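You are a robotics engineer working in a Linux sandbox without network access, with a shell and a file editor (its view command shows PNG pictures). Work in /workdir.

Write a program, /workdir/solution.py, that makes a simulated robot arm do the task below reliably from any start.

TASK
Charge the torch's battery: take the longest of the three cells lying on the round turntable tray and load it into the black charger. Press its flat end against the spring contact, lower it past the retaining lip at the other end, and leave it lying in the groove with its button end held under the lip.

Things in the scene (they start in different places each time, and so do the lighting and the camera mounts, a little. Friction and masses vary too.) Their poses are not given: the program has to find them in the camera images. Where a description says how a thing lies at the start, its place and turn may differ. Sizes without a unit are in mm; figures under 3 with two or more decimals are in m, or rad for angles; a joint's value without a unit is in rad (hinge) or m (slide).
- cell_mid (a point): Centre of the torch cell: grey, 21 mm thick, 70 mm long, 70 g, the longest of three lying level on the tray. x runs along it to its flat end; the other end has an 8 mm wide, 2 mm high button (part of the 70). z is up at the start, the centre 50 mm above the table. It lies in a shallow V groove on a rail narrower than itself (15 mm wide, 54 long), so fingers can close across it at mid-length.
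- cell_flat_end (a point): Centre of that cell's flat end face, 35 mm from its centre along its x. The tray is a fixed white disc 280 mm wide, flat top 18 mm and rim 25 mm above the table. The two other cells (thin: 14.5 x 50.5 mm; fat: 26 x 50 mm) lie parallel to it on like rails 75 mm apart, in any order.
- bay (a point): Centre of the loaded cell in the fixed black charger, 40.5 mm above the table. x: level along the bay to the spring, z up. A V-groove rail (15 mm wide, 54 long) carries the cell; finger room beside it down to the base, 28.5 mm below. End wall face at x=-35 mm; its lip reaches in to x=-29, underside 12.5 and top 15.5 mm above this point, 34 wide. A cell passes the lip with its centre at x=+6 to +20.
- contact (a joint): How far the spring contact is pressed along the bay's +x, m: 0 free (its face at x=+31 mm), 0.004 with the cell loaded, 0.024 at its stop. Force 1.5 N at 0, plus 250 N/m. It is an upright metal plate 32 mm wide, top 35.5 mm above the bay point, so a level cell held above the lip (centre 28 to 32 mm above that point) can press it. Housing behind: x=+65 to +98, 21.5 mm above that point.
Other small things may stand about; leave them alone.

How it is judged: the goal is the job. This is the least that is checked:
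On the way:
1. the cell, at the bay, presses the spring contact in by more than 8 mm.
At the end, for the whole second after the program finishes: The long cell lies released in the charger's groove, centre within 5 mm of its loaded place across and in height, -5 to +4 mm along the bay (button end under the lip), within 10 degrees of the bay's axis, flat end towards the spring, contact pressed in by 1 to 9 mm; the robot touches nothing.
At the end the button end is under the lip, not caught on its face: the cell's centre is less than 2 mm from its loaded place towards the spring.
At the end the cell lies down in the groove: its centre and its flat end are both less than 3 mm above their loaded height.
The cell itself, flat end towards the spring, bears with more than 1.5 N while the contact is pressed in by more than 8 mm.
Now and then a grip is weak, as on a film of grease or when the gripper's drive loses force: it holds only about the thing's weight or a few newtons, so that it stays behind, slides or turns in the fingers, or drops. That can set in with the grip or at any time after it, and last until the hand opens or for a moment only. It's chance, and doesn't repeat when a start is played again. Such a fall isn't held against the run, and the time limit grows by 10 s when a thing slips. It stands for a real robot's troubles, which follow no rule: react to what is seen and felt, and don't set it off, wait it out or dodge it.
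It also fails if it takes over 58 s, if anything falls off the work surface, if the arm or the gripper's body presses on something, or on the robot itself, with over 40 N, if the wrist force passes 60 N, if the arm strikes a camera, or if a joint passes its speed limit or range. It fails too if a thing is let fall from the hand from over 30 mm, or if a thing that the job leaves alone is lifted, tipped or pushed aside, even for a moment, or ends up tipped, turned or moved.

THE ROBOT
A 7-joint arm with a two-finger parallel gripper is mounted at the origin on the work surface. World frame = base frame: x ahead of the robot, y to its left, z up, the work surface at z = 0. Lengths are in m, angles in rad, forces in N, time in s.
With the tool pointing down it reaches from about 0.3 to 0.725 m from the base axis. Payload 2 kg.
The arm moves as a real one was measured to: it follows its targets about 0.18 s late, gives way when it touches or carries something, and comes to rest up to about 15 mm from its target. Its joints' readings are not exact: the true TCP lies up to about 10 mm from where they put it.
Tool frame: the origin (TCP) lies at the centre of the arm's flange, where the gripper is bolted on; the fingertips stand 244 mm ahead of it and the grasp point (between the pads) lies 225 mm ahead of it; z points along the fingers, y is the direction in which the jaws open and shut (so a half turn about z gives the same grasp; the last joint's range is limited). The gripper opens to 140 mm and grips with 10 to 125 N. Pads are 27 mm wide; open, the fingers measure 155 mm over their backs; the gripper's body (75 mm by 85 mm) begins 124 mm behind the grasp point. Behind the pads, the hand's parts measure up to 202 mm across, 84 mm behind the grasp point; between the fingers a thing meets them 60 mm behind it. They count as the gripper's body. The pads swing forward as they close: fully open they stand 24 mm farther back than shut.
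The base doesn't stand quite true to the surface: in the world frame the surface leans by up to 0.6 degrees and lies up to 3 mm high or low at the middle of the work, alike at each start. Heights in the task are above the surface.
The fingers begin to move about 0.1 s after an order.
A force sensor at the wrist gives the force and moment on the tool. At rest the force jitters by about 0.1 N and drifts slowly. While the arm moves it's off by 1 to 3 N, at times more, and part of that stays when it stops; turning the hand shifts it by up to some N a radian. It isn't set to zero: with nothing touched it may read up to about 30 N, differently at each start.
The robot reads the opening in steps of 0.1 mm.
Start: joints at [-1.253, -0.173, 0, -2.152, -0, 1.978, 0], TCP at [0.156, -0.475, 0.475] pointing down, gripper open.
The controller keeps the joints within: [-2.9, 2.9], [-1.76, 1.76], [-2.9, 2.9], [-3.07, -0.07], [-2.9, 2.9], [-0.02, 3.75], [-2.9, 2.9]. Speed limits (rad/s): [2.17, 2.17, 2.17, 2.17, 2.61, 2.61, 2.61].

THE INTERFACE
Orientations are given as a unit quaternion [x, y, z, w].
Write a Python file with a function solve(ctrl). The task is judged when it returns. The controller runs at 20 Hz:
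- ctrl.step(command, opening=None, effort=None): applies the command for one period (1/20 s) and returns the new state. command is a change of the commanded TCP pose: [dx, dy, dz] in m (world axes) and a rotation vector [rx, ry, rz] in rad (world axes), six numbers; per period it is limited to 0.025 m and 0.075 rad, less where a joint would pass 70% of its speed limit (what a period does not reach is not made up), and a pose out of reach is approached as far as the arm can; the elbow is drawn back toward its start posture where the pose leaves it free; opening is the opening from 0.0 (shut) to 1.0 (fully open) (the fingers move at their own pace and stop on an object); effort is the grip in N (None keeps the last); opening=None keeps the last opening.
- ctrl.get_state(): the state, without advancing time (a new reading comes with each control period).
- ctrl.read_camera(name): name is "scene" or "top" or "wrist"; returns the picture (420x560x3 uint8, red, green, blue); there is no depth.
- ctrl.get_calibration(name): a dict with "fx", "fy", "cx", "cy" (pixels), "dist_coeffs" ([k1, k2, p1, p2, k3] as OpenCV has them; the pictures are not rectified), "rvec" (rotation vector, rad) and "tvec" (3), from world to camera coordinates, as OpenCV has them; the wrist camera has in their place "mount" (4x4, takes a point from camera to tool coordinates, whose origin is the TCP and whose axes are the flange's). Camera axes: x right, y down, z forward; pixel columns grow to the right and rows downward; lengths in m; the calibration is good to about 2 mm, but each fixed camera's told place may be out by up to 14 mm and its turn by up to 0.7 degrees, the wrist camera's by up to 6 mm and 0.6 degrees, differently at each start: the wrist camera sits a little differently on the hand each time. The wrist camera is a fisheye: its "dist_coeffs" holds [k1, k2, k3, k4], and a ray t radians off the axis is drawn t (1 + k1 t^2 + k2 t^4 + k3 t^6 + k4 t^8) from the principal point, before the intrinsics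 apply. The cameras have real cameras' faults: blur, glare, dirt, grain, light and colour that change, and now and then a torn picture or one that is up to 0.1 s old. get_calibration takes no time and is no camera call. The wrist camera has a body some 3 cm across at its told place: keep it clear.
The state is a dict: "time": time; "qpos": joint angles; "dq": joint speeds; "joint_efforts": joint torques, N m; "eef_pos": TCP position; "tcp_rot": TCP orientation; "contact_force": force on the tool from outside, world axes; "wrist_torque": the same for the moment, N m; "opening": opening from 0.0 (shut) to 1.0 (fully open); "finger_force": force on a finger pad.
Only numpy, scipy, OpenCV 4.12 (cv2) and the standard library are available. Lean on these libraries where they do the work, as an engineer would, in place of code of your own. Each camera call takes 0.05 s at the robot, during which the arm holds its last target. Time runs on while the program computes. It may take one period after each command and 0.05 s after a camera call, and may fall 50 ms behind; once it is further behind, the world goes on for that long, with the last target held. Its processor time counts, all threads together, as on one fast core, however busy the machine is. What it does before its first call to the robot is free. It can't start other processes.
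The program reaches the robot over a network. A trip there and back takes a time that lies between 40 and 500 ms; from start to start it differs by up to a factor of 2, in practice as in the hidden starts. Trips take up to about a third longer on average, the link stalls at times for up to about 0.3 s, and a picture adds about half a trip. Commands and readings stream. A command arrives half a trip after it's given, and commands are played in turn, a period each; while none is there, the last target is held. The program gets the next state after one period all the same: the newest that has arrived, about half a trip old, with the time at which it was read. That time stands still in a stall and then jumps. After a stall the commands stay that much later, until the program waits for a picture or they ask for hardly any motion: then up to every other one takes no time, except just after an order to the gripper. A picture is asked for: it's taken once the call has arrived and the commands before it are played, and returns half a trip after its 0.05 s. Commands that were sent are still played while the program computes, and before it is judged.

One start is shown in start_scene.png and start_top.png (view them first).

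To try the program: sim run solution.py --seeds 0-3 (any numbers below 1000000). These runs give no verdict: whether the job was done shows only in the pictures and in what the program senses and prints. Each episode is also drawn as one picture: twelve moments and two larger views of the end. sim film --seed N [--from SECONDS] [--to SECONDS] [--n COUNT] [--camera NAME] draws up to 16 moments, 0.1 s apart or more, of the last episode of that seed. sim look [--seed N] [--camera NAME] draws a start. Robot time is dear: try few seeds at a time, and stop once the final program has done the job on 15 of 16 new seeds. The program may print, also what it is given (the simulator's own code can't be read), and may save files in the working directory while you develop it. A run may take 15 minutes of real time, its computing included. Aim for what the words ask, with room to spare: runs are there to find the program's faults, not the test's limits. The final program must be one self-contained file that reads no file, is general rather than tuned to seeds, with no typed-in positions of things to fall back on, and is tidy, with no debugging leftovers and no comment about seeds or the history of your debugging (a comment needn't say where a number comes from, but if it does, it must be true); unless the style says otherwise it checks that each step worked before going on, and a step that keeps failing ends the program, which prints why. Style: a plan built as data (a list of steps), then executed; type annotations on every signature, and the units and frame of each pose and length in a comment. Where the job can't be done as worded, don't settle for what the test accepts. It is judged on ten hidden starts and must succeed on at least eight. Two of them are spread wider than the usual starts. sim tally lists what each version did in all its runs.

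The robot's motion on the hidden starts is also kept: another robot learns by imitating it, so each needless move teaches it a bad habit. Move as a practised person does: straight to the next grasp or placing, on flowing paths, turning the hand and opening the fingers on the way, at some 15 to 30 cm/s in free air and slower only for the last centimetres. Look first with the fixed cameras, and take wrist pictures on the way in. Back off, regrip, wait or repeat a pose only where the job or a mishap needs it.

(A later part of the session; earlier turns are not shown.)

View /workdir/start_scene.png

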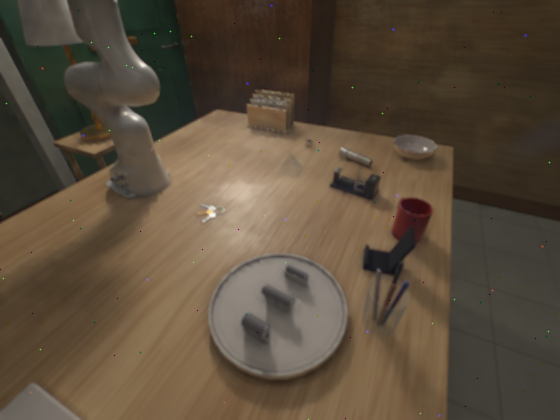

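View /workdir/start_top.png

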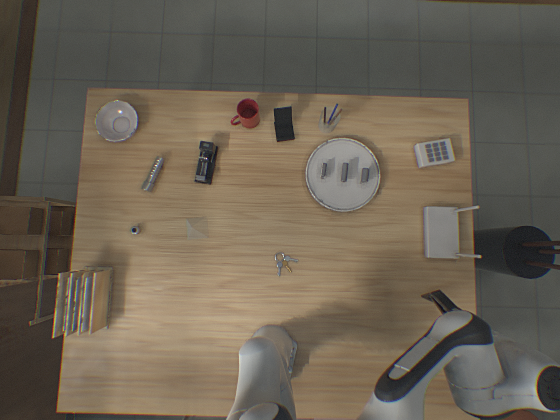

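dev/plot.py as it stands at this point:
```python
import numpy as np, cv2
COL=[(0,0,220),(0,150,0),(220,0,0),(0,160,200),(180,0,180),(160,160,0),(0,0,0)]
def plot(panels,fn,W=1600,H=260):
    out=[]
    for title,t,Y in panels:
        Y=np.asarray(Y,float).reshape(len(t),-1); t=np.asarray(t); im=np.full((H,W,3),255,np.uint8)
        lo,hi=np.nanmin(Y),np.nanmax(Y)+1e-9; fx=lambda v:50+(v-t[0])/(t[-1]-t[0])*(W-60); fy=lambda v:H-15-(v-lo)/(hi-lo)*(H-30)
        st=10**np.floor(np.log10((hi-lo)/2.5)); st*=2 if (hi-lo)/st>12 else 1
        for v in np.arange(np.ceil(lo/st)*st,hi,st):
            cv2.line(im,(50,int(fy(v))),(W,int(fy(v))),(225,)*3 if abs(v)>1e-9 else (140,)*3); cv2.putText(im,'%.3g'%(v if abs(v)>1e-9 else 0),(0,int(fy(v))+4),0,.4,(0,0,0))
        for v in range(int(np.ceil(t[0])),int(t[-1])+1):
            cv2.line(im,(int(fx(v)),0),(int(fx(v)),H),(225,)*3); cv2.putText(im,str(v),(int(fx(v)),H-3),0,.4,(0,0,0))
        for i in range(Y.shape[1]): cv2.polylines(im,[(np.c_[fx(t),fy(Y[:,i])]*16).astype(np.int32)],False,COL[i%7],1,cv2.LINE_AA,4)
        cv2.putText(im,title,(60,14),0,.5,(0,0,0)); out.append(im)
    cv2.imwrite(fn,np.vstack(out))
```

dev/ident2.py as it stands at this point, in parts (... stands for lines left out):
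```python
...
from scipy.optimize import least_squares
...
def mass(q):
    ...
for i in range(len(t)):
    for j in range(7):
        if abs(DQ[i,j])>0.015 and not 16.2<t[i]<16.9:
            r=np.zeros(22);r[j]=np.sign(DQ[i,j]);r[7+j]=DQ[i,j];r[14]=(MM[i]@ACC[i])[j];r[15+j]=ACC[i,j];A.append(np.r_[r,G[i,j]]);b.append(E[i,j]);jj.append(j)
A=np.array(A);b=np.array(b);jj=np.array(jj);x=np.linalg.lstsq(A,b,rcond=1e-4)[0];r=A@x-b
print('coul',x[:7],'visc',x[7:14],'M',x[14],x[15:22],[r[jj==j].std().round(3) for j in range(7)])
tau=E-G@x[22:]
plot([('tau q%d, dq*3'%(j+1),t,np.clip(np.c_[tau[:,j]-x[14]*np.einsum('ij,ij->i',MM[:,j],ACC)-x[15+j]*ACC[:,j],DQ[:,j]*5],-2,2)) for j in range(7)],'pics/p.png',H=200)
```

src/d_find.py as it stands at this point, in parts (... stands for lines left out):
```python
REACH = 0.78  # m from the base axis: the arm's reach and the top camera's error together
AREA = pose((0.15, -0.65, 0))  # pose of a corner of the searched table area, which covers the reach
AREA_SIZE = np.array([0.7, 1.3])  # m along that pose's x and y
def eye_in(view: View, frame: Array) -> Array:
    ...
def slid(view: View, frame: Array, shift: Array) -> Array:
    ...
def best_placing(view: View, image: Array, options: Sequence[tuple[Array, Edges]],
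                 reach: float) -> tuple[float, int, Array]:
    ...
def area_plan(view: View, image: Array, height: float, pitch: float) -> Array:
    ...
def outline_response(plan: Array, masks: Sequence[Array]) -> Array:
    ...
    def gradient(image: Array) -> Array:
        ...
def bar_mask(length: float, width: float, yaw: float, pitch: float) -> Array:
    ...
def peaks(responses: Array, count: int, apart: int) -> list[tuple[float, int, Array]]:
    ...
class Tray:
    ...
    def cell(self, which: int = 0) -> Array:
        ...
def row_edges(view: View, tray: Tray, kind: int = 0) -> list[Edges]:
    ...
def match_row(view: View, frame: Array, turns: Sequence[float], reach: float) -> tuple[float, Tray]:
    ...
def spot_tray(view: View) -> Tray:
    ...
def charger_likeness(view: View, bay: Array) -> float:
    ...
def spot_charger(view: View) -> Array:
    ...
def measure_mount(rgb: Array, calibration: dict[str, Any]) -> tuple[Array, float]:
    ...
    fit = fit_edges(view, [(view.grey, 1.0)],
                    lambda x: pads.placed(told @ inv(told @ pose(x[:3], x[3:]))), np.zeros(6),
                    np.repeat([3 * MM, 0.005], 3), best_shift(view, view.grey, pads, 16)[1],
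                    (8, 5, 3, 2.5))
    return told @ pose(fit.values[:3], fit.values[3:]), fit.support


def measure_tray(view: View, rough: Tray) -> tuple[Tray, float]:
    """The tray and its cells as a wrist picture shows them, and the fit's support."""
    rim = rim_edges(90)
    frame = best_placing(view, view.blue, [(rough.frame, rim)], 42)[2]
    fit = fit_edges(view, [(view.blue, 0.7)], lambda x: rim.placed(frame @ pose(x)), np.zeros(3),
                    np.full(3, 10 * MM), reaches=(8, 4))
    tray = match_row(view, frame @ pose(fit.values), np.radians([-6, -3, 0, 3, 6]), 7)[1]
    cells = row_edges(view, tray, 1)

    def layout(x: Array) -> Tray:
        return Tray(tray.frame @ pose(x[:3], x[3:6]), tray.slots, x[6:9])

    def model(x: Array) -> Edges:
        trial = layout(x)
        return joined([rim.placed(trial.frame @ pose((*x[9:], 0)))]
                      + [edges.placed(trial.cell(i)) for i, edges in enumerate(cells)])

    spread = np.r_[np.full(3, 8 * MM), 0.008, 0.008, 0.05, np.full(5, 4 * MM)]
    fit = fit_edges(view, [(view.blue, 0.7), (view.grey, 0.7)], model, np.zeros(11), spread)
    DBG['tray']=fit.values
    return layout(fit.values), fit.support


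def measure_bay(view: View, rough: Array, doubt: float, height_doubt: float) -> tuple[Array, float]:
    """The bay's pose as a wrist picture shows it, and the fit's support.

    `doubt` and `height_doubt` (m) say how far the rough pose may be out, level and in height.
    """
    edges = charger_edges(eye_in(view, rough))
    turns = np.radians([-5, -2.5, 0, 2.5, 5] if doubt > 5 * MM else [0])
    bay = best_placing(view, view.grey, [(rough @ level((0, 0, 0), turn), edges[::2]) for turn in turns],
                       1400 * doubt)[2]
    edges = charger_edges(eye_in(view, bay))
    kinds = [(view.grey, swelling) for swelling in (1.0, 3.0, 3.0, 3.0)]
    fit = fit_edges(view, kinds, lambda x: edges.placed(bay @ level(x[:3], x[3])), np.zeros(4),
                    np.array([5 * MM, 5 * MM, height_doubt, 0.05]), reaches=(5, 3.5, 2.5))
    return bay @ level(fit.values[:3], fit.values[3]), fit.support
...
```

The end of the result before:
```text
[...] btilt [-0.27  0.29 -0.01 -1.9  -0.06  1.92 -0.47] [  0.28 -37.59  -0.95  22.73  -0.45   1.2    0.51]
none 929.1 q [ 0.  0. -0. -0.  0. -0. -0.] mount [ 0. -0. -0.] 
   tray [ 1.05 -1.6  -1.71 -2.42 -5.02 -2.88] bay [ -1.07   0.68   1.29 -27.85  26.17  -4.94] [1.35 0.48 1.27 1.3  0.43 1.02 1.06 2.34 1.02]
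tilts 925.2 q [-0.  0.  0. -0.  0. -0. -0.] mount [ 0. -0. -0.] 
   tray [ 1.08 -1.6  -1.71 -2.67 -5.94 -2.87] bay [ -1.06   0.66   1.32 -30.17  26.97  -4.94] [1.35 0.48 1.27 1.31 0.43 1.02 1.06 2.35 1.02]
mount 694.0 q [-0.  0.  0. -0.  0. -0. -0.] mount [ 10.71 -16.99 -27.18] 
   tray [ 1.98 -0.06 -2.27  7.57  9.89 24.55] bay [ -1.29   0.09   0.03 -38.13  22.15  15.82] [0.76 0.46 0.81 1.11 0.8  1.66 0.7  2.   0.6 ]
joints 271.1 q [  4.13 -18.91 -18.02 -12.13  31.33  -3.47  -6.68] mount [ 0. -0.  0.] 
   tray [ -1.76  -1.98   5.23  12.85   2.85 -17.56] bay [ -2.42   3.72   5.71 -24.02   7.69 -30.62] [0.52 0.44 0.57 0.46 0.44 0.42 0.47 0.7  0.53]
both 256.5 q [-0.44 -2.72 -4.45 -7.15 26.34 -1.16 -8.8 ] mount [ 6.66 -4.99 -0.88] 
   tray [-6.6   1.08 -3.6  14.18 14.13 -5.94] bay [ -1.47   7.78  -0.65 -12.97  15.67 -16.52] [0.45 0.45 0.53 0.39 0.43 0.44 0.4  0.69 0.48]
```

```bash
cd /workdir; cat > src/e_arm.py <<'E'


# ---------------------------------------------------------------- the arm

# Modified Denavit-Hartenberg table: link length (m), link twist (rad), joint offset (m).
LINKS = np.array([[0, 0, 0.333], [0, -1, 0], [0, 1, 0.316], [0.0825, 1, 0], [-0.0825, -1, 0.384],
                  [0, 1, 0], [0.088, 1, 0.107]]) * (1, np.pi / 2, 1)
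# The servo is a spring and a damper in each joint and another pair at the flange, and each
# joint has dry friction. These are rounded from, or agree with, the arm's logged motion.
JOINT_STIFFNESS = np.array([40, 30, 50, 25, 35, 25, 10])      # N m/rad
JOINT_DAMPING = np.array([4, 6, 5, 5, 3, 2, 1])               # N m s/rad
FLANGE_STIFFNESS = np.repeat([400, 15], 3)                    # N/m, N m/rad
FLANGE_DAMPING = np.repeat([37, 2], 3)                        # N s/m, N m s/rad
JOINT_FRICTION = np.array([0.75, 1.0, 0.7, 1.15, 0.95, 0.42, 0.48])  # N m
ELBOW_RETURN = 0.035  # share of joint 3's angle that the controller takes back each period
FORCE_LIMIT = 25.0    # N; more than this on the hand stops any move


def kinematics(joints: Array) -> tuple[Array, Array]:
    """The tool's pose and its Jacobian (world axes) for some joint angles (rad)."""
    frame, frames = np.eye(4), []
    for angle, (length, link_twist, offset) in zip(joints, LINKS):
        c, s, ct, st = np.cos(angle), np.sin(angle), np.cos(link_twist), np.sin(link_twist)
        frame = frame @ np.array([[c, -s, 0, length], [s * ct, c * ct, -st, -offset * st],
                                  [s * st, c * st, ct, offset * ct], [0, 0, 0, 1]])
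        frames.append(frame)
    axes, origins = np.array(frames)[:, :3, 2], np.array(frames)[:, :3, 3]
    return frame, np.vstack([np.cross(axes, frame[:3, 3] - origins).T, axes.T])


def path_through(start: Array, end: Array, handles: Sequence[Array], speed: float,
                 last_speed: float) -> list[Array]:
    """One pose a period along a Bezier curve between two poses, from rest to rest.

    `handles` are the curve's inner control points (m, world). The hand cruises at `speed` and
    covers the last centimetre at about `last_speed` (m/s); it turns on the way.
    """
    control = np.array([start[:3, 3], *handles, end[:3, 3]])
    points = BPoly(control[:, None], [0, 1])(np.linspace(0, 1, 200))
    run = np.r_[0, np.cumsum(np.linalg.norm(np.diff(points, axis=0), axis=1) + 1e-7)]
    turn, length = twist(start, end)[3:], run[-1]
    speed = min(speed, 0.9 * length / (np.linalg.norm(turn) + 1e-6))  # at most 0.9 rad/s
    covered = [0.0]
    while covered[-1] < length:
        braking = np.sqrt(last_speed ** 2 + 2 * 0.5 * max(length - covered[-1] - 0.01, 0))
        covered.append(covered[-1] + PERIOD * min(speed, braking, 0.8 * PERIOD * len(covered)))
    covered = np.pad(np.minimum(covered, length), (1, 2), mode="edge")
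    covered = uniform_filter1d(covered, 5, mode="nearest")
    spots = np.array([np.interp(covered, run, axis) for axis in points.T]).T
    shares = np.sin(covered / length * np.pi / 2) if length > 0.03 else covered / length
    return [twisted(start, np.r_[spot - start[:3, 3], share * turn])
            for spot, share in zip(spots, shares)]


class Arm:
    """Makes the hand follow poses closely in spite of the soft servo and the joints' friction."""

    def __init__(self, ctrl: Any) -> None:
        self.ctrl = ctrl
        self.state = ctrl.get_state()
        self.offsets = np.zeros(7)  # rad: true joint angles less their readings
        self.lag = 5                # periods from giving a command to reading its effect
        self.goals = [np.array(self.state["qpos"])] * 30  # rad: wanted readings, newest last
        self.commanded = kinematics(self.goals[-1])[0]    # tool pose, as the controller reckons it
        self.sliding = np.zeros(7)  # -1 to 1: how far each joint's friction is being offset
        self.trim = np.zeros(7)     # rad: slowly learnt offset of the commanded angles
        self.load = np.zeros(3)     # N, world axes: force that the hand is to exert
        self.zero_force = np.array(self.state["contact_force"])
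        self.forces = [self.zero_force] * 3
        self.opening: float | None = None
        self.effort: float | None = None

    def tool_at(self, readings: Array) -> Array:
        """The tool's true pose for some joint readings (rad)."""
        return kinematics(readings + self.offsets)[0]

    @property
    def hand(self) -> Array:
        """The hand's pose as last read."""
        return self.tool_at(self.state["qpos"]) @ HAND_IN_TOOL

    @property
    def goal(self) -> Array:
        """The hand's pose as last asked for."""
        return self.tool_at(self.goals[-1]) @ HAND_IN_TOOL

    @property
    def gap(self) -> float:
        """Distance between the pads (m)."""
        return self.state["opening"] * FULL_OPENING

    @property
    def force(self) -> Array:
        """Force on the hand since `tare` (N, world axes)."""
        return np.mean(self.forces, axis=0) - self.zero_force

    def tare(self) -> None:
        """Take the present force reading as touching nothing."""
        self.zero_force = np.mean(self.forces, axis=0)

    def set_gap(self, gap: float, effort: float | None = None) -> None:
        """Order the pads to a distance (m), and a grip (N), with the next command."""
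        self.opening, self.effort = gap / FULL_OPENING, effort

    def step(self, hand: Array, learn: bool = True) -> None:
        """Spend one period going to a hand pose. With `learn`, steady errors are worked off."""
        wanted, joints = hand @ inv(HAND_IN_TOOL), self.goals[-1]
        for elbow_return in (ELBOW_RETURN, 0):
            tool, jacobian = kinematics(joints + self.offsets)
            inverse = np.linalg.pinv(jacobian)
            moving = inverse @ jacobian  # keeps the part of a joint motion that moves the tool
            joints = (joints + inverse @ twist(tool, wanted)
                      - elbow_return * joints[2] * (np.eye(7) - moving)[2])
        speed = (joints - self.goals[-1]) / PERIOD
        self.goals = self.goals[1:] + [joints]

        # The delay varies, so the reading is compared with the nearest goal of about its age.
        errors = (np.array(self.goals[-self.lag - 5:1 - self.lag]) - self.state["qpos"]) @ moving
        error = errors[np.linalg.norm(errors, axis=1).argmin()]
        self.sliding += 0.5 * (np.clip((0.3 * speed + error) / SLIDE, -1, 1) - self.sliding)
        if learn and np.linalg.norm(jacobian[:3] @ speed) < 0.1:
            self.trim = np.clip(self.trim + GAIN * PERIOD * np.clip(error, -0.008, 0.008), -0.015, 0.015)

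        def servo(at_joints: Array, at_flange: Array) -> Array:
            return np.diag(at_joints) + jacobian.T @ (at_flange[:, None] * jacobian)

        wrench = np.r_[self.load, np.cross(hand[:3, 3] - wanted[:3, 3], self.load)]
        torque = (JOINT_FRICTION * self.sliding + jacobian.T @ wrench
                  + servo(JOINT_DAMPING, FLANGE_DAMPING) @ speed * LEAD)
        lead = np.linalg.solve(servo(JOINT_STIFFNESS, FLANGE_STIFFNESS), torque)
        change = twist(self.commanded, kinematics(joints + lead + self.trim)[0])
        change *= min(1, 0.024 / (np.linalg.norm(change[:3]) + 1e-9),
                      0.06 / (np.linalg.norm(change[3:]) + 1e-9))
        self.commanded = twisted(self.commanded, change)
        self.state = self.ctrl.step(change, self.opening, self.effort)
        self.opening = self.effort = None
        self.forces = self.forces[1:] + [np.array(self.state["contact_force"])]

    def picture(self, camera: str) -> Array:
        """Take a picture; all commands have been played by then."""
        rgb = self.ctrl.read_camera(camera)
        self.state = self.ctrl.get_state()
        self.goals = self.goals[-1:] * len(self.goals)
        return rgb
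SLIDE,GAIN,LEAD=0.003,1.0,0.8
E
cat > dev/surr.py <<'E'
exec(open('/workdir/dev/vis.py').read())
sys.path.insert(0,'/workdir/dev');from plot import plot
_m=[4.97,.647,3.23,3.59,1.23,1.67,1.8];_I=[.02,.02,.03,.025,.025,.004,.012]
_c=np.array([[.004,.002,-.05],[-.003,-.029,.003],[.028,.039,-.067],[-.053,.104,.027],[-.012,.041,-.038],[.06,-.014,-.01],[0.005,0,.03]])
def mass(q):
    T=np.eye(4);F=[]
    for a,(l,tw,o) in zip(q,LINKS):
        T=T@pose((l,0,0),(tw,0,0))@pose((0,0,o),(0,0,a));F.append(T)
    F=np.array(F);Z=F[:,:3,2];O=F[:,:3,3];M=np.diag([.2,.2,.15,.15,.05,.08,.04])
    for l in range(7):
        Jv=np.cross(Z,F[l,:3,:3]@_c[l]+O[l]-O).T.copy();Jw=Z.T.copy();Jv[:,l+1:]=0;Jw[:,l+1:]=0
        M=M+_m[l]*Jv.T@Jv+_I[l]*Jw.T@Jw
    return M*.9
class Sim:
    def __init__(s,q,lag=4,fr=1,bias=0,ext=None):
        s.q=q.copy();s.qd=q.copy();s.v=q*0;s.T=kinematics(q)[0];s.lag=lag;s.t=0;s.ext=ext;s.F=np.zeros(3)
        s.fr=np.array([.8,1.1,.75,1.25,1.02,.46,.52])*fr;s.bias=np.array([.35,0,.3,0,0,0,0])+bias;s.states=[s.st()]*lag;s.log=[];s.lam=q*0
    def st(s): return dict(time=s.t,qpos=s.q.copy(),dq=s.v.copy(),contact_force=s.F.copy(),opening=.15)
    def get_state(s): return s.states[0]
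    def read_camera(s,n):
        for i in range(int(s.lag*1.5)): s.adv(s.qd)
        s.states=[s.st()]*s.lag
    def step(s,c,o=None,e=None):
        s.T=twisted(s.T,c);q0=s.qd.copy();J=kinematics(q0)[1];s.qd=q0-.035*(np.eye(7)-np.linalg.pinv(J)@J)[2]*q0[2]
        for i in range(2): T,J=kinematics(s.qd);s.qd=s.qd+np.linalg.pinv(J)@twist(T,s.T)
        s.adv(q0);s.states=s.states[1:]+[s.st()];return s.states[0]
    def adv(s,q0):
        T,J=kinematics(s.q);M=mass(s.q);K=np.diag(JOINT_STIFFNESS)+J.T@(FLANGE_STIFFNESS[:,None]*J);D=np.diag(JOINT_DAMPING)+J.T@(FLANGE_DAMPING[:,None]*J)
        n=8;h=.05/n;A=np.linalg.inv(M+h*D);r=T[:3,2]*.225;Jt=J[:3]+np.cross(J[3:].T,r).T;p0=T[:3,3]+r;qq=s.q.copy()
        for i in range(n):
            s.F=s.ext(p0+Jt@(s.q-qq),Jt@s.v) if s.ext else s.F
            v=A@(M@s.v+h*(K@(q0+(s.qd-q0)*(i+1)/n-s.q)+s.bias+Jt.T@s.F))+h*A@s.lam
            for it in range(3):
                for j in range(7):
                    l=min(max(s.lam[j]-v[j]/(h*A[j,j]),-s.fr[j]),s.fr[j]);v=v+h*A[:,j]*(l-s.lam[j]);s.lam[j]=l
            s.v=v;s.q=s.q+h*v
        s.t+=.05;s.log.append((s.t,kinematics(s.q)[0]@HAND_IN_TOOL,s.T@HAND_IN_TOOL,s.F))
if __name__=='__main__':
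    L=SV['log'];s=Sim(L[0][3]['qpos'],5);P=[]
    pics={p[5] for p in SV['pics'][3:]}
    for i,l in enumerate(L):
        if i in pics: s.read_camera(0)
        st=s.step(twist(s.T,pose(l[0],Rotation.from_quat(l[1]).as_rotvec())))
        c=pose(L[max(i-7,0)][0],Rotation.from_quat(L[max(i-7,0)][1]).as_rotvec())@HAND_IN_TOOL
        P.append(np.r_[twist(c,kinematics(st['qpos'])[0]@HAND_IN_TOOL),twist(c,kinematics(l[3]['qpos'])[0]@HAND_IN_TOOL)])
    P=np.clip(np.array(P)*1e3,-30,30);t=np.arange(len(P))*.05
    plot([('axis %d red=stand-in green=real'%i,t,P[:,[i,i+6]]) for i in (0,1,2,5)],'pics/p.png')
E
python3 dev/surr.py
```

View /workdir/pics/p.png

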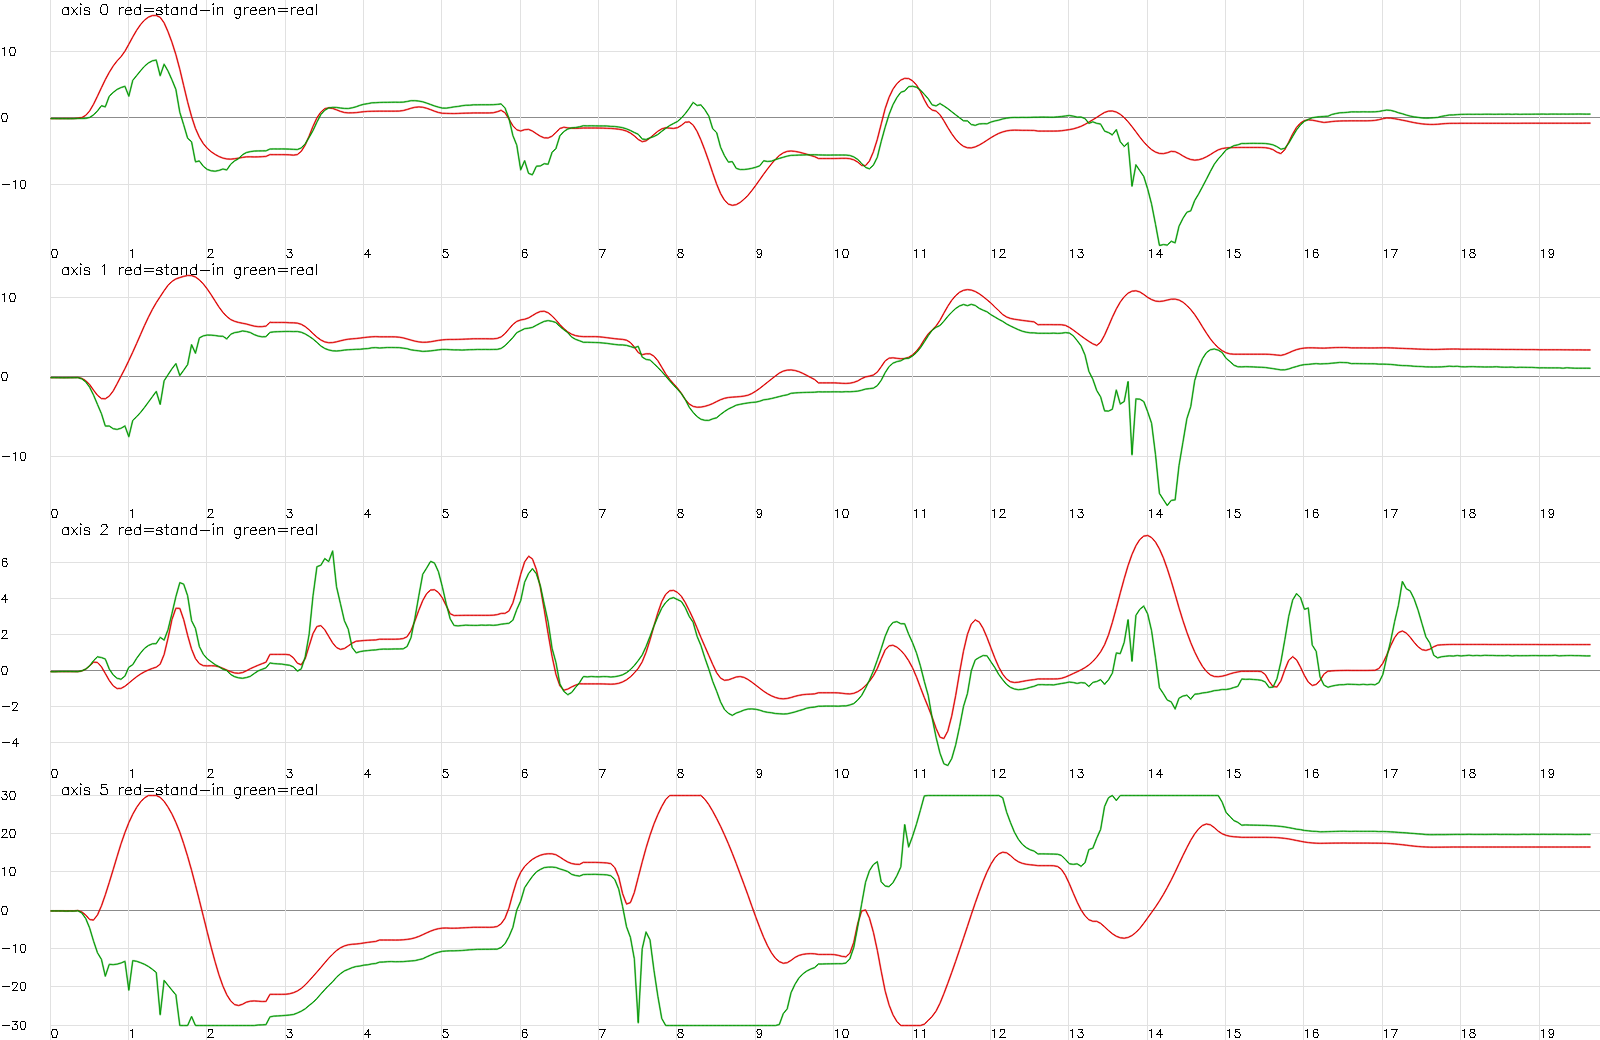

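```bash
cd /workdir; cat > dev/tune.py <<'E'
exec(open('/workdir/dev/surr.py').read().split("if __name__")[0])
from multiprocessing import Pool
def trial(a,show=False):
    global SLIDE,GAIN,LEAD
    seed,SLIDE,GAIN,LEAD=a;r=np.random.default_rng(seed);lag=int(r.integers(2,8))
    sg=r.choice([-1,1]);C=level((r.uniform(.42,.68),sg*r.uniform(.05,.33),.052),r.uniform(-.7,.7));B=level((r.uniform(.45,.65),-sg*r.uniform(.1,.3),.042),r.uniform(-.4,.4));on=[0]
    def ext(p,v):
        if not on[0]: return np.zeros(3)
        p=transform(inv(B),p);v=v@B[:3,:3];f=np.array([0,0,-.7]);d=p[0]+.004
        if d>0 and abs(p[1])<.02 and p[2]<.045: n=min(1.5,d*3000)+250*d;f[0]-=n;f[1:]-=.4*n*v[1:]/(np.linalg.norm(v[1:])+.003)
        if p[2]<0: n=-p[2]*2e4;f[2]+=n;f[0]-=.4*n*v[0]/(abs(v[0])+.003)
        return B[:3,:3]@f
    s=Sim(SV['log'][0][3]['qpos'],lag,r.uniform(.85,1.15,7),r.normal(0,.08,7)*np.array([1,1,1,1,1,.5,.5]),ext);arm=Arm(s);arm.lag=lag+1;out=[];G=[]
    def go(T,h,v,vl,hold,load=None):
        P=path_through(arm.goal,T,h,v,vl)
        for p in P+[T]*hold:
            if load: arm.load=load(p)
            arm.step(p);G.append((s.t,p))
        e=inv(T)@s.log[-1][1];out.append(np.r_[e[:3,3]*1e3,np.degrees(twist(np.eye(4),e)[3:])])
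    go(C@pose((.02,0,.07)),[C[:3,3]+[0,0,.16]],.28,.06,4);arm.picture('w')
    C=C@pose(r.normal(0,.01,3)*[1,1,.4],(0,0,r.normal(0,.03)));go(C,[C[:3,3]+[0,0,.04]],.15,.04,4)
    go(C,[],.1,.1,6);arm.picture('w');on[0]=1;arm.load=np.array([0,0,.7])
    L=B@pose((.02,sg*.07,.075));go(L,[C[:3,3]+[0,0,.12],L[:3,3]+[0,0,.01]],.28,.06,4);arm.picture('w')
    A=B@pose((-.014,0,.033));go(A,[transform(B,np.array([-.018,0,.065]))],.15,.04,0)
    def load(p): d=transform(inv(B),p[:3,3])[0]+.004;return B[:3,0]*(np.clip(d*750,0,1.5)+250*max(d,0))+[0,0,.7]
    go(B@pose((.013,0,.033)),[],.05,.035,4,load);arm.picture('w')
    go(B@pose((.013,0,.001)),[],.05,.03,4,load)
    if show:
        t=[l[0] for l in s.log];g={round(a,2):b for a,b in G};cur=G[0][1];E=[];X=[]
        for l in s.log: cur=g.get(round(l[0],2),cur);E.append(np.r_[twist(cur,l[1]),twist(cur,l[2])]);X.append(l[1][:3,3])
        E=np.array(E)*1e3;plot([('err mm',t,np.clip(E[:,:3],-8,8)),('rot mrad',t,np.clip(E[:,3:6],-30,30)),('cmd',t,np.clip(E[:,6:9],-30,30)),('speed',t,np.linalg.norm(np.gradient(X,axis=0),axis=1)/.05)],'pics/p.png')
    return np.array(out)
if __name__=='__main__':
  with Pool(4) as P:
    for a in [(.003,0,.8),(.003,1,.8),(.003,2,.8),(.0015,1,.8),(.006,1,.8),(.003,1,.4),(.003,1,1.)]:
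        R=np.array(P.map(trial,[(s,*a) for s in range(16)]));print(a);print(np.c_[np.sqrt((R**2).mean(0)),abs(R).max(0)[:,:3]])
  trial((1,.003,1,.8),True)
E
time OMP_NUM_THREADS=1 OPENBLAS_NUM_THREADS=1 python3 dev/tune.py
```

View /workdir/pics/p.png

```text
(0.003, 0, 0.8)
[[1.58 1.88 2.04 0.1  0.12 0.11 2.91 3.18 3.69]
 [0.91 1.23 1.6  0.08 0.08 0.11 1.52 2.   2.38]
 [0.68 1.2  0.63 0.06 0.05 0.12 1.18 2.03 1.11]
 [1.15 1.33 0.98 0.07 0.09 0.11 2.09 3.33 1.91]
 [1.55 1.44 2.55 0.07 0.14 0.14 2.53 3.28 3.25]
 [0.79 1.03 0.9  0.04 0.08 0.23 1.37 1.97 1.38]
 [0.86 1.11 2.58 0.09 0.08 0.2  1.33 2.12 2.93]]
(0.003, 1, 0.8)
[[1.94 1.14 2.05 0.07 0.12 0.22 2.96 2.22 3.81]
 [0.73 0.57 1.27 0.06 0.09 0.15 1.56 1.02 2.1 ]
 [0.8  0.59 1.05 0.09 0.07 0.14 1.14 1.36 1.85]
 [0.97 1.32 0.6  0.05 0.06 0.16 1.84 2.55 1.55]
 [0.99 1.55 2.45 0.07 0.13 0.23 2.18 3.39 3.52]
 [1.3  1.87 1.06 0.1  0.06 0.2  2.   2.66 1.73]
 [0.43 0.7  1.83 0.06 0.04 0.09 0.58 1.28 2.83]]
(0.003, 2, 0.8)
[[2.8  2.41 2.08 0.08 0.14 0.35 4.69 4.25 3.93]
 [1.   0.78 1.17 0.07 0.11 0.15 1.58 1.49 2.31]
 [1.11 1.43 2.07 0.15 0.13 0.11 2.32 2.66 3.7 ]
 [1.52 1.46 1.15 0.05 0.09 0.26 2.53 2.43 3.57]
 [1.33 2.16 2.92 0.07 0.14 0.28 3.23 4.36 4.07]
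 [1.26 1.95 0.89 0.16 0.08 0.14 2.14 3.37 1.4 ]
 [0.27 1.38 1.   0.09 0.06 0.13 0.56 2.74 2.02]]
(0.0015, 1, 0.8)
[[1.93 1.15 2.05 0.07 0.13 0.22 2.94 2.23 3.72]
 [0.72 0.59 1.26 0.05 0.08 0.15 1.55 1.14 2.14]
 [0.67 0.5  1.11 0.08 0.05 0.13 0.94 1.09 1.91]
 [0.97 1.33 0.59 0.04 0.06 0.16 1.93 2.44 1.61]
 [1.06 1.58 2.47 0.07 0.12 0.23 2.19 3.42 3.55]
 [1.22 1.9  0.99 0.09 0.06 0.18 1.84 2.83 1.63]
 [0.45 0.73 1.75 0.06 0.04 0.07 0.76 1.52 2.77]]
(0.006, 1, 0.8)
[[1.99 1.16 2.05 0.07 0.12 0.22 2.93 2.24 3.85]
 [0.72 0.66 1.53 0.06 0.1  0.17 1.4  1.1  2.58]
 [0.77 0.42 0.9  0.07 0.1  0.13 1.54 0.86 1.51]
 [1.07 1.32 0.64 0.07 0.08 0.18 2.07 2.16 1.22]
 [0.93 1.46 2.44 0.09 0.13 0.24 2.08 2.77 3.49]
 [1.4  1.81 1.16 0.1  0.07 0.24 2.18 2.85 2.01]
 [0.6  0.8  1.98 0.08 0.06 0.14 1.03 1.52 2.85]]
(0.003, 1, 0.4)
[[0.89 1.19 2.1  0.13 0.21 0.15 1.61 2.39 3.1 ]
 [0.64 0.79 0.97 0.08 0.14 0.15 1.1  1.7  1.73]
 [0.62 0.42 1.19 0.07 0.06 0.15 1.14 0.88 2.22]
 [0.93 1.14 0.67 0.06 0.05 0.14 1.48 3.42 1.24]
 [1.08 1.28 1.41 0.06 0.12 0.12 1.92 3.36 2.14]
 [0.9  1.57 1.05 0.07 0.07 0.25 1.56 2.74 2.27]
 [0.28 0.78 2.02 0.06 0.08 0.09 0.56 1.47 2.89]]
(0.003, 1, 1.0)
[[1.75 1.28 1.34 0.11 0.14 0.24 3.01 2.91 2.84]
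 [0.74 0.67 0.9  0.08 0.08 0.16 1.61 1.41 1.53]
 [0.51 0.46 1.34 0.08 0.06 0.13 0.92 1.16 2.38]
 [1.51 1.62 0.63 0.06 0.09 0.26 3.57 2.9  1.02]
 [1.25 1.59 3.   0.07 0.12 0.27 2.73 3.43 3.83]
 [1.52 2.2  1.12 0.12 0.08 0.2  2.29 3.33 2.04]
 [0.67 0.71 1.75 0.06 0.05 0.09 1.02 1.35 2.56]]

real	0m31.238s
user	1m49.408s
sys	0m0.224s
```

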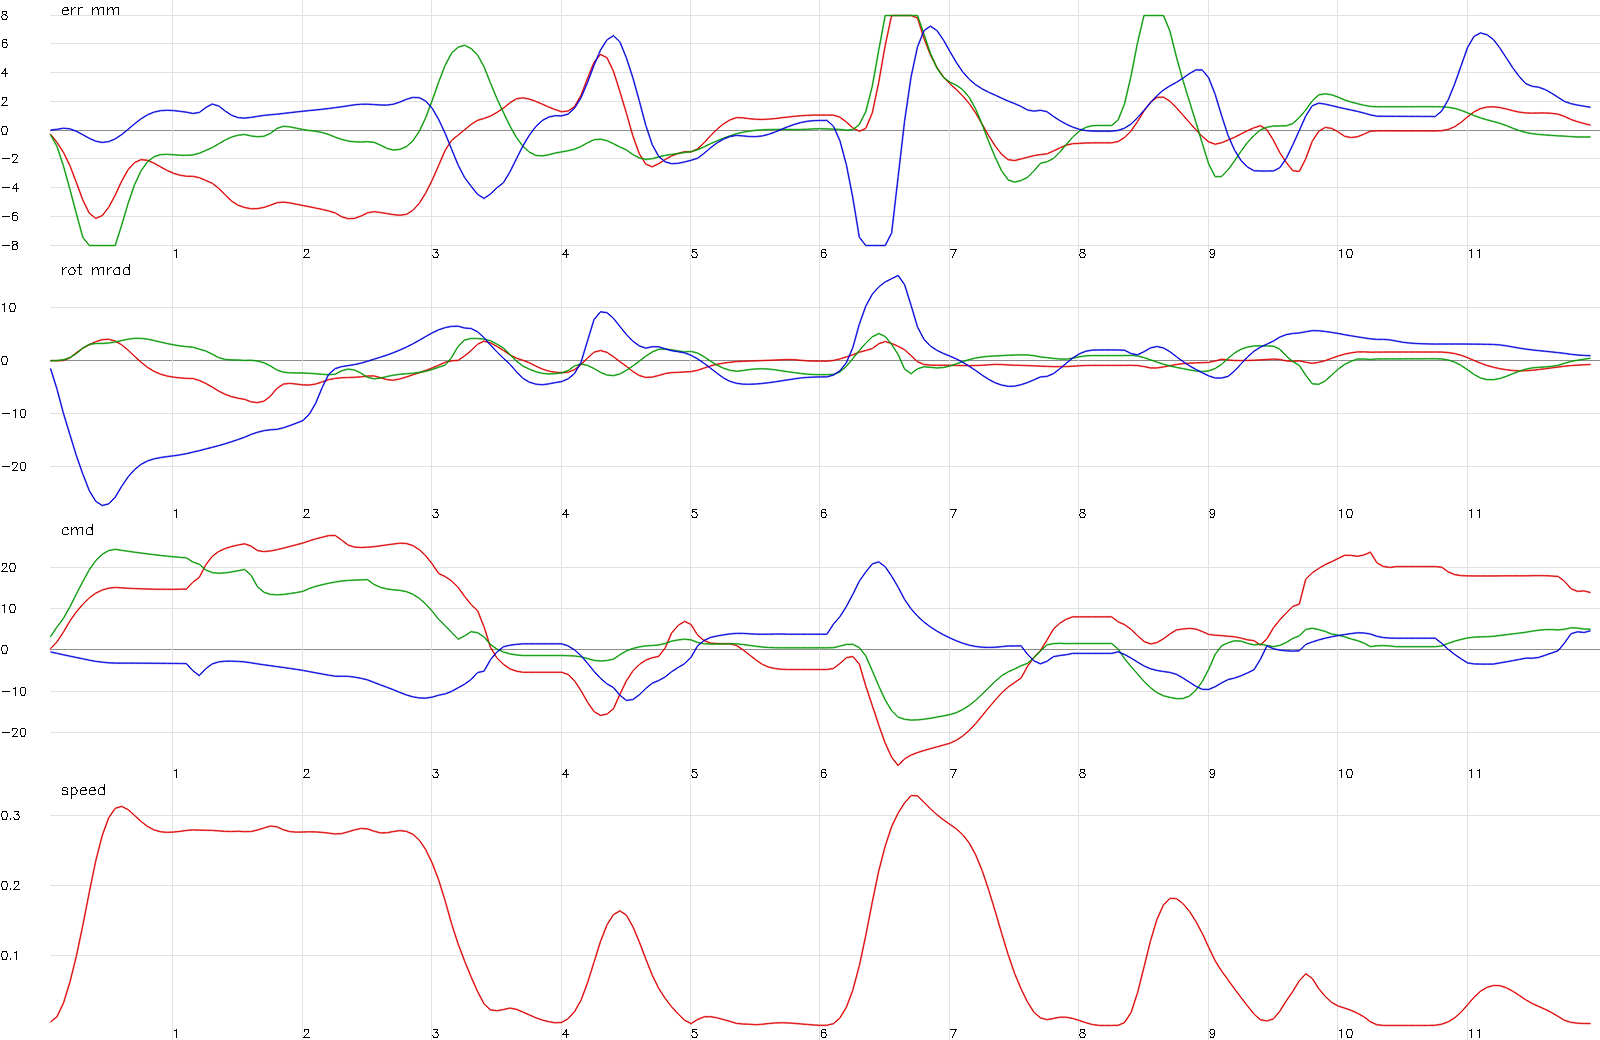

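```bash
cd /workdir; python3 - <<'E'
s=open('src/e_arm.py').read()
s=s.replace("""        self.goals = self.goals[1:] + [joints]
""","""        speeding_up = jacobian[:3] @ (joints - 2 * self.goals[-1] + self.goals[-2]) / PERIOD ** 2
        self.goals = self.goals[1:] + [joints]
""").replace("wrench = np.r_[self.load, np.cross","wrench = np.r_[self.load + MASS * speeding_up, np.cross")
s=s.replace("if learn and np.linalg.norm(jacobian[:3] @ speed) < 0.1:","""travel = jacobian[:3] @ (joints - self.goals[-self.lag - 5])
        if learn and np.linalg.norm(travel) < VL * (self.lag + 4) * PERIOD:""").replace("SLIDE,GAIN,LEAD=0.003,1.0,0.8","SLIDE,GAIN,LEAD,MASS,VL=0.003,1.0,0.8,0,.1")
open('src/e_arm.py','w').write(s)
s=open('dev/tune.py').read()
s=s.replace("SLIDE,GAIN,LEAD","SLIDE,GAIN,LEAD,MASS,VL").replace("[(.003,0,.8),(.003,1,.8),(.003,2,.8),(.0015,1,.8),(.006,1,.8),(.003,1,.4),(.003,1,1.)]","[(.003,1,.5,0,.06),(.003,1,.5,3,.06),(.003,1,.8,5,.06),(.003,1,.8,5,.15),(.003,1,.9,7,.06),(.003,1.5,.8,5,.1),(.003,.6,.8,5,.1)]").replace("trial((1,.003,1,.8)","trial((1,.003,1,.8,5,.1)").replace("print(np.c_[np.sqrt((R**2).mean(0)),abs(R).max(0)[:,:3]])","print(np.r_[np.sqrt((R**2).mean(0)).T[:3],abs(R).max(0).T[:3]].reshape(2,3,-1).transpose(1,0,2).reshape(3,-1))")
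open('dev/tune.py','w').write(s)
E
OMP_NUM_THREADS=1 OPENBLAS_NUM_THREADS=1 python3 dev/tune.py
```

```text
(0.003, 1, 0.5, 0, 0.06)
[[0.95 0.52 0.54 0.87 1.19 0.62 0.2  2.02 1.14 0.86 1.9  2.07 1.22 0.51]
 [1.   0.63 0.45 0.77 1.48 0.93 0.67 1.72 1.3  0.83 1.53 2.56 1.45 1.17]
 [2.46 1.26 0.78 0.55 0.9  1.49 1.84 3.44 1.87 1.65 1.24 1.54 1.94 2.52]]
(0.003, 1, 0.5, 3, 0.06)
[[0.85 0.54 0.51 0.77 0.55 0.82 0.26 1.71 1.14 1.37 2.31 1.15 1.74 0.42]
 [1.17 0.8  0.41 0.84 0.63 0.69 0.78 2.01 1.82 1.03 1.78 2.1  1.73 1.44]
 [1.75 0.71 0.49 0.52 0.43 1.01 2.14 2.66 1.13 0.93 0.83 0.72 1.45 3.05]]
(0.003, 1, 0.8, 5, 0.06)
[[1.19 0.61 0.48 0.86 0.63 0.82 0.33 2.38 1.14 0.79 2.02 1.11 1.69 0.62]
 [1.89 0.69 0.39 1.19 0.57 0.82 0.76 2.77 1.15 0.72 2.11 1.12 2.13 1.35]
 [1.07 0.62 0.65 0.44 0.52 0.82 2.35 1.81 1.06 1.65 0.82 0.98 1.2  3.1 ]]
(0.003, 1, 0.8, 5, 0.15)
[[1.26 0.62 0.36 0.88 1.28 0.7  0.42 2.44 1.14 0.57 2.26 2.24 1.65 0.72]
 [1.72 0.55 0.38 1.06 1.11 0.75 0.82 2.75 1.15 0.72 2.34 2.23 1.37 1.5 ]
 [0.99 0.67 0.62 0.51 0.92 0.52 2.4  1.72 1.28 1.36 1.   1.73 0.93 3.11]]
(0.003, 1, 0.9, 7, 0.06)
[[1.26 0.63 0.53 0.97 0.94 0.97 0.39 2.35 1.28 0.91 1.95 1.77 1.66 0.84]
 [2.06 0.83 0.42 1.66 0.98 1.12 0.81 2.98 1.28 0.82 2.56 2.23 2.54 1.42]
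 [0.56 0.56 0.81 0.54 0.59 0.57 2.56 1.32 1.28 2.11 1.16 1.26 0.91 3.37]]
(0.003, 1.5, 0.8, 5, 0.1)
[[1.21 0.44 0.58 0.89 0.92 0.9  0.32 2.53 0.87 0.88 2.59 2.08 1.99 0.5 ]
 [1.8  0.52 0.35 1.06 0.59 0.8  0.7  2.82 1.25 0.61 2.03 1.19 1.87 1.34]
 [0.96 0.69 0.79 0.51 0.88 0.51 2.05 1.79 1.23 1.55 1.13 1.52 0.89 2.73]]
(0.003, 0.6, 0.8, 5, 0.1)
[[1.21 0.6  0.45 0.78 0.71 0.61 0.49 2.42 1.22 0.81 1.58 1.18 1.25 0.8 ]
 [1.86 0.73 0.5  1.16 0.72 0.72 0.86 2.79 1.22 0.84 2.29 1.5  1.74 1.46]
 [1.05 0.57 0.66 0.52 0.58 0.75 2.76 1.8  1.07 1.77 0.98 1.16 1.16 3.38]]
```

```bash
cd /workdir; python3 - <<'E'
s=open('src/e_arm.py').read()
s=s.replace("SLIDE,GAIN,LEAD,MASS,VL=0.003,1.0,0.8,0,.1\n","").replace("/ SLIDE","/ 0.003").replace("GAIN * PERIOD","PERIOD").replace(" @ speed * LEAD)"," @ speed * 0.65)").replace("MASS *","MOVING_MASS *").replace("< VL *","< 0.07 *")
s=s.replace("ELBOW_RETURN =","MOVING_MASS = 4.0     # kg: the part of the arm's inertia that is allowed for\nELBOW_RETURN =")
open('src/e_arm.py','w').write(s)
s=open('src/d_find.py').read()
i=s.index("def measure_tray");j=s.index("def measure_bay")
s=s[:i]+'''def find_row(view: View, rough: Tray) -> Tray:
    """Search a wrist picture for the tray and its cells, near where the top camera put them."""
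    rim = rim_edges(90)
    frame = best_placing(view, view.blue, [(rough.frame, rim)], 45)[2]
    fit = fit_edges(view, [(view.blue, 0.7)], lambda x: rim.placed(frame @ pose(x)), np.zeros(3),
                    np.full(3, 10 * MM), reaches=(8, 4))
    return match_row(view, frame @ pose(fit.values), np.radians([-6, -3, 0, 3, 6]), 7)[1]


def measure_tray(view: View, tray: Tray, cells: Sequence[int]) -> tuple[Tray, float]:
    """The tray fitted to its rim and some of its cells in a wrist picture, and the support."""
    rim, outlines = rim_edges(120), row_edges(view, tray, 1)

    def layout(x: Array) -> Tray:
        return Tray(tray.frame @ pose(x[:3], x[3:6]), tray.slots, tray.slides + x[6:])

    def model(x: Array) -> Edges:
        trial = layout(x)
        return joined([rim.placed(trial.frame)] + [outlines[i].placed(trial.cell(i)) for i in cells])

    spread = np.r_[np.full(3, 8 * MM), 0.01, 0.01, 0.05, np.full(3, 4 * MM)]
    fit = fit_edges(view, [(view.blue, 0.7), (view.grey, 0.7)], model, np.zeros(9), spread,
                    reaches=(7, 4, 2.5))
    return layout(fit.values), fit.support


'''+s[j:].replace("DBG={}\n","")
open('src/d_find.py','w').write(s)
E
cat > src/f_job.py <<'E'


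# ---------------------------------------------------------------- the job
def note(*a): print(*[np.round(x,1) if isinstance(x,(np.ndarray,float)) else x for x in a])
class Job:
    def __init__(self, ctrl):
        self.arm = Arm(ctrl); self.cal={n:ctrl.get_calibration(n) for n in('top','wrist')}; self.sightings=[]; self.rec=[]
    def wrist(self, tag, held=None):
        arm=self.arm; rgb=arm.picture('wrist'); tool=arm.tool_at(arm.state['qpos'])
        v=View(rgb,self.cal['wrist'],tool@self.mount); v.blocks=[(tool,gripper_boxes(arm.gap))]
        if held is not None: v.blocks.append((arm.hand@held,cell_box()))
        self.rec.append(dict(tag=tag,rgb=rgb,state=arm.state,camera=v.camera,tool=tool,mount=self.mount,held=held,tray=(self.tray.frame,self.tray.slots,self.tray.slides),bay=self.bay,offsets=arm.offsets))
        return v
    def sighted(self, name, view, frame, point):
        arm=self.arm; local=inv(view.camera)@frame
        self.sightings.append((name,arm.state['qpos'],transform(local,np.array(point))))
        names=[s[0] for s in self.sightings]
        def res(x):
            P=np.array([transform(kinematics(q+x)[0]@self.mount,p) for _,q,p in self.sightings])
            D=np.array([P[i]-P[[j for j,m in enumerate(names) if m==n]].mean(0) for i,n in enumerate(names)])
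            return np.r_[(D/(.4*MM,.4*MM,1.5*MM)).ravel(),x/np.array([6,5,6,8,20,15,15])/MM]
        r0=res(arm.offsets)
        s=least_squares(res,arm.offsets,max_nfev=3); arm.offsets=s.x
        f=arm.tool_at(arm.state['qpos'])@self.mount@local
        note(' offsets',s.x*1e3,'res',r0[-10:-7],s.fun[-10:-7])
        return level(transform(f,np.array(point)),yaw_of(f))@pose(-np.array(point))
    def go(self,T,h,v,vl,hold=0,load=None,learn=True):
        arm=self.arm
        for p in path_through(arm.goal,T,h,v,vl)+[T]*hold:
            if load: arm.load=load(p)
            arm.step(p,learn); self.rec.append(dict(tag='step',goal=p,hand=arm.hand,state=arm.state,force=arm.force,bay=self.bay))
            if np.linalg.norm(arm.force)>FORCE_LIMIT: raise StepFailed('force')
def run(job):
    arm=job.arm; top=arm.picture('top'); t1=arm.state['time']; w=arm.picture('wrist'); t2=arm.state['time']
    trip=min(t1-.05,(t2-t1-.05)/1.5); arm.lag=int(np.clip(round(trip/PERIOD+1.5),2,13)); note('t',t1*1e3,t2*1e3,'lag',arm.lag)
    job.mount,s=measure_mount(w,job.cal['wrist']); note('mount',twist(job.cal['wrist']['mount'],job.mount)*1e3,s*100, job.cal['wrist']['mount'][:3,3]*1e3)
    c=job.cal['top'];v=View(top,c,inv(pose(c['tvec'],c['rvec'])));job.tray=spot_tray(v);job.bay=spot_charger(v);job.rec.append(dict(tag='start',top=top,rgb=w))
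    C=job.tray.cell();T0=job.tray.frame;note('top',C[:3,3]*1e3,np.degrees(yaw_of(C)),job.bay[:3,3]*1e3,np.degrees(yaw_of(job.bay)))
    H=C@pose((.02,0,.075));arm.set_gap(.075)
    job.go(H,[(H[:3,3]+arm.goal[:3,3])/2*[1,1,0]+[0,0,.22],H[:3,3]+[0,0,.06]],.28,.07,3)
    v=job.wrist('hover');T,s=measure_tray(v,find_row(v,job.tray),range(3));T.frame=job.sighted('tray',v,T.frame,(0,0,.035));job.tray=T
    note('hover',s*100,T.slots,T.slides*1e3,T.frame[:3,3]*1e3,np.degrees(yaw_of(T.frame)))
    C=T.cell();G=C@pose((0,0,.006));arm.set_gap(.048);arm.tare()
    job.go(G,[G[:3,3]+[0,0,.045]],.15,.045,1);arm.set_gap(0,60);job.go(G,[],.1,.1,8)
    v=job.wrist('grasp');T,s=measure_tray(v,T,(1,2));T.frame=job.sighted('tray',v,T.frame,(0,0,.035));job.tray=T
    held=inv(arm.hand)@T.cell();note('grasp',s*100,T.frame[:3,3]*1e3,'held',twist(np.eye(4),held)*1e3,arm.gap*1e3,arm.state['finger_force'])
    e=twist(np.eye(4),held);held=pose((e[0],0,e[2]),(0,e[4],0))
    job.bay=pose(T.frame[:3,3]-T0[:3,3])@job.bay;B=job.bay;side=np.sign(transform(inv(B),C[:3,3])[1])
    hand=lambda x,y,z:job.bay@pose((x,y,z),(0,-.01,0))@inv(held)
    L=hand(.025,side*.075,.07);arm.load=np.array([0,0,.7])
    job.go(L,[C[:3,3]+[0,0,.12],L[:3,3]+[0,0,.01]],.28,.07,3)
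    v=job.wrist('look',held);B1,s=measure_bay(v,B,.015,.003);job.bay=job.sighted('bay',v,B1,(-.037,0,.0155));note('look',s*100,twist(B,job.bay)*1e3,arm.gap*1e3)
    job.go(hand(-.013,0,.033),[transform(job.bay,np.array([-.018,0,.06]))],.15,.045);arm.tare()
    def load(p): d=(inv(job.bay)@p@held)[0,3]+.004;return job.bay[:3,0]*(np.clip(d*750,0,1.5)+250*max(d,0))+[0,0,.7]
    job.go(hand(.013,0,.033),[],.05,.035,3,load)
    B=job.bay;v=job.wrist('pressed',held);B1,s=measure_bay(v,B,.003,.001);job.bay=job.sighted('bay',v,B1,(-.037,0,.0155));note('pressed',s*100,twist(B,job.bay)*1e3,'cell',twist(np.eye(4),inv(job.bay)@arm.hand@held)*1e3,arm.force@B[:3,:3])
    job.go(hand(.013,0,-.002),[],.05,.03,2,lambda p:load(p)+[0,0,-2.5]);job.go(arm.goal,[],.05,.03,6,lambda p:load(p)+[0,0,-5],False)
    job.wrist('down',held);note('down',twist(np.eye(4),inv(job.bay)@arm.hand@held)*1e3,arm.force@B[:3,:3])
    job.go(hand(-.001,0,-.002),[],.04,.03,6,lambda p:load(p)+[0,0,-3]-1.5*B[:3,0],False)
    job.wrist('home',held);note('home',twist(np.eye(4),inv(job.bay)@arm.hand@held)*1e3,arm.force@B[:3,:3])
    arm.load=np.zeros(3);arm.set_gap(.055);job.go(hand(0,0,0),[],.04,.03,4)
    job.go(hand(0,0,.07),[],.2,.1,3);job.wrist('done');note('time',arm.state['time'])
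def solve(ctrl):
    import pickle,time
    job=Job(ctrl)
    try: run(job)
    finally: pickle.dump(dict(cal=job.cal,rec=job.rec),open('/workdir/data/n_%d.pkl'%int(time.time()*1000),'wb'))
E
cat src/*.py > dev/nominal.py; sim run dev/nominal.py --seeds 1-3
```

```text
seed 1: ran (16.07 s, 0.38 s of it while the program computed)
  peaks (forces smoothed over 0.04 s; joint_speed as a share of its limit): {'wrist_N': 9.08, 'joint_speed': 0.34}
  printed:
    t 166.7 375.0 lag 4
    mount [-2.6 -3.9  1.3  3.4 -1.2  1.3] 100.0 [-68.8  21.1  18.7]
    top [ 552.2 -109.8   50. ] 15.0 [598.2 171.   40.5] -4.0
     offsets [0. 0. 0. 0. 0. 0. 0.] res [0. 0. 0.] [0. 0. 0.]
    hover 91.7 (0, 1, -1) [-1.4 -2.9 -0.5] [ 570.5 -138.5    4.2] 13.8
     offsets [ 0.   0.4 -0.3  1.2 21.3  1.8  0.5] res [-0.4  2.8  0. ] [-0.   0.2  0.2]
    grasp 93.0 [ 572.1 -132.9    4.7] held [ -0.5   0.6  -5.4 -13.2   6.4   3.2] 17.4 61.7
     offsets [ 0.   0.4 -0.3  1.2 21.3  1.8  0.5] res [0. 0. 0.] [0. 0. 0.]
    look 76.9 [-2.3  3.1  1.4  0.   0.  -5.5] 17.4
     offsets [-0.   2.5 -0.4 -6.6 25.6 -3.  -7. ] res [-1.  2. -0.] [-0.1  0.7 -0.1]
    pressed 90.7 [-7.4  0.5 -4.5  0.   0.  -7.5] cell [13.8 -2.9 34.  -4.6  3.9  8.7] [-5.6 -0.7  1.5]
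    down [12.9  0.2 -0.4 -1.2 -7.4  0.3] [-6.1 -0.5  6.9]
    home [-0.   0.1 -0.4 -0.  -9.6  1.7] [-1.3 -0.7  4.9]
    time 14.7
seed 2: ran (18.04 s, 0.4 s of it while the program computed)
  peaks (forces smoothed over 0.04 s; joint_speed as a share of its limit): {'wrist_N': 6.3, 'joint_speed': 0.39}
  printed:
    t 241.7 591.7 lag 5
    mount [-4.5  0.5 -0.4 -2.4 -1.6 -4.2] 100.0 [-68.8  21.1  18.7]
    top [558.3 161.7  50. ] -40.0 [ 474.6 -150.1   40.5] -20.0
     offsets [0. 0. 0. 0. 0. 0. 0.] res [0. 0. 0.] [0. 0. 0.]
    hover 90.3 (1, 0, -1) [-1.9 -0.2  0. ] [503.7  98.9   7. ] -41.1
     offsets [ 0.   0.8  0.1 -0.4 18.1  2.4  2.3] res [-0.3  2.6  0.3] [0.  0.2 0.3]
    grasp 91.5 [501.9 105.1   7.1] held [ -2.4   0.6  -5.5  -5.4 -10.    9.4] 17.2 61.5
     offsets [ 0.   0.8  0.1 -0.4 18.1  2.4  2.3] res [0. 0. 0.] [0. 0. 0.]
    look 92.5 [  3.7  -2.9   1.3   0.    0.  -20.8] 17.2
     offsets [-0.   3.1  0.4 -7.8 13.6 -0.8 -0.1] res [ 0.1 -2.1 -0.1] [-0.1 -0.5 -0.2]
    pressed 97.9 [-6.  -0.6 -4.1  0.   0.   3. ] cell [12.1  2.1 34.  -2.7 -0.2  3.5] [-5.2  1.2  1.3]
    down [11.7  0.3 -3.1  0.3 -5.4  0.5] [-5.7  1.2  2.3]
    home [-0.7  0.9 -3.5  2.1 -7.8  2. ] [-0.3  1.3  2. ]
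    time 16.6
seed 3: ran (16.03 s, 0.38 s of it while the program computed)
  peaks (forces smoothed over 0.04 s; joint_speed as a share of its limit): {'wrist_N': 9.53, 'joint_speed': 0.29}
  printed:
    t 175.0 425.0 lag 4
    mount [-0.3 -0.4  2.7  0.6 -0.9  0.6] 100.0 [-68.8  21.1  18.7]
    top [ 422.3 -169.4   50. ] -5.0 [593.6 110.9  40.5] -16.0
     offsets [0. 0. 0. 0. 0. 0. 0.] res [0. 0. 0.] [0. 0. 0.]
    hover 80.0 (0, -1, 1) [-1.5 -1.1 -2.1] [ 425.2 -158.4    5.2] -4.3
     offsets [ 0.   0.2 -0.1 -0.5 20.3 -1.8  2.2] res [ 1.3  3.2 -0.5] [ 0.   0.2 -0.5]
    grasp 81.4 [ 426.3 -152.9    3.4] held [  0.9   0.9  -6.1 -15.4  -1.8   6. ] 17.4 61.5
     offsets [-0.   0.2 -0.1 -0.5 20.3 -1.8  2.2] res [0. 0. 0.] [0. 0. 0.]
    look 92.8 [  3.  -10.9   1.    0.    0.   -8.7] 17.4
     offsets [-0.   2.6 -0.7 -7.5 22.2 -5.  -7.8] res [-1.2  1.8  0. ] [-0.1  0.7  0. ]
    pressed 95.7 [-6.5  0.6 -4.1  0.   0.  12.6] cell [14.1 -2.7 34.2 -6.5  0.1 -7.3] [-5.5 -1.1  1.4]
    down [13.   0.2 -0.5 -2.1 -8.1 -1.4] [-6.4 -1.   7.7]
    home [  0.2   0.2  -0.5  -0.4 -10.4   1.5] [-1.1 -0.9  4.9]
    time 14.7
seed 1 drawn, picture: /workdir/pics/film_5_1.png
seed 2 drawn, picture: /workdir/pics/film_5_2.png
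seed 3 drawn, picture: /workdir/pics/film_5_3.png
3 run
```

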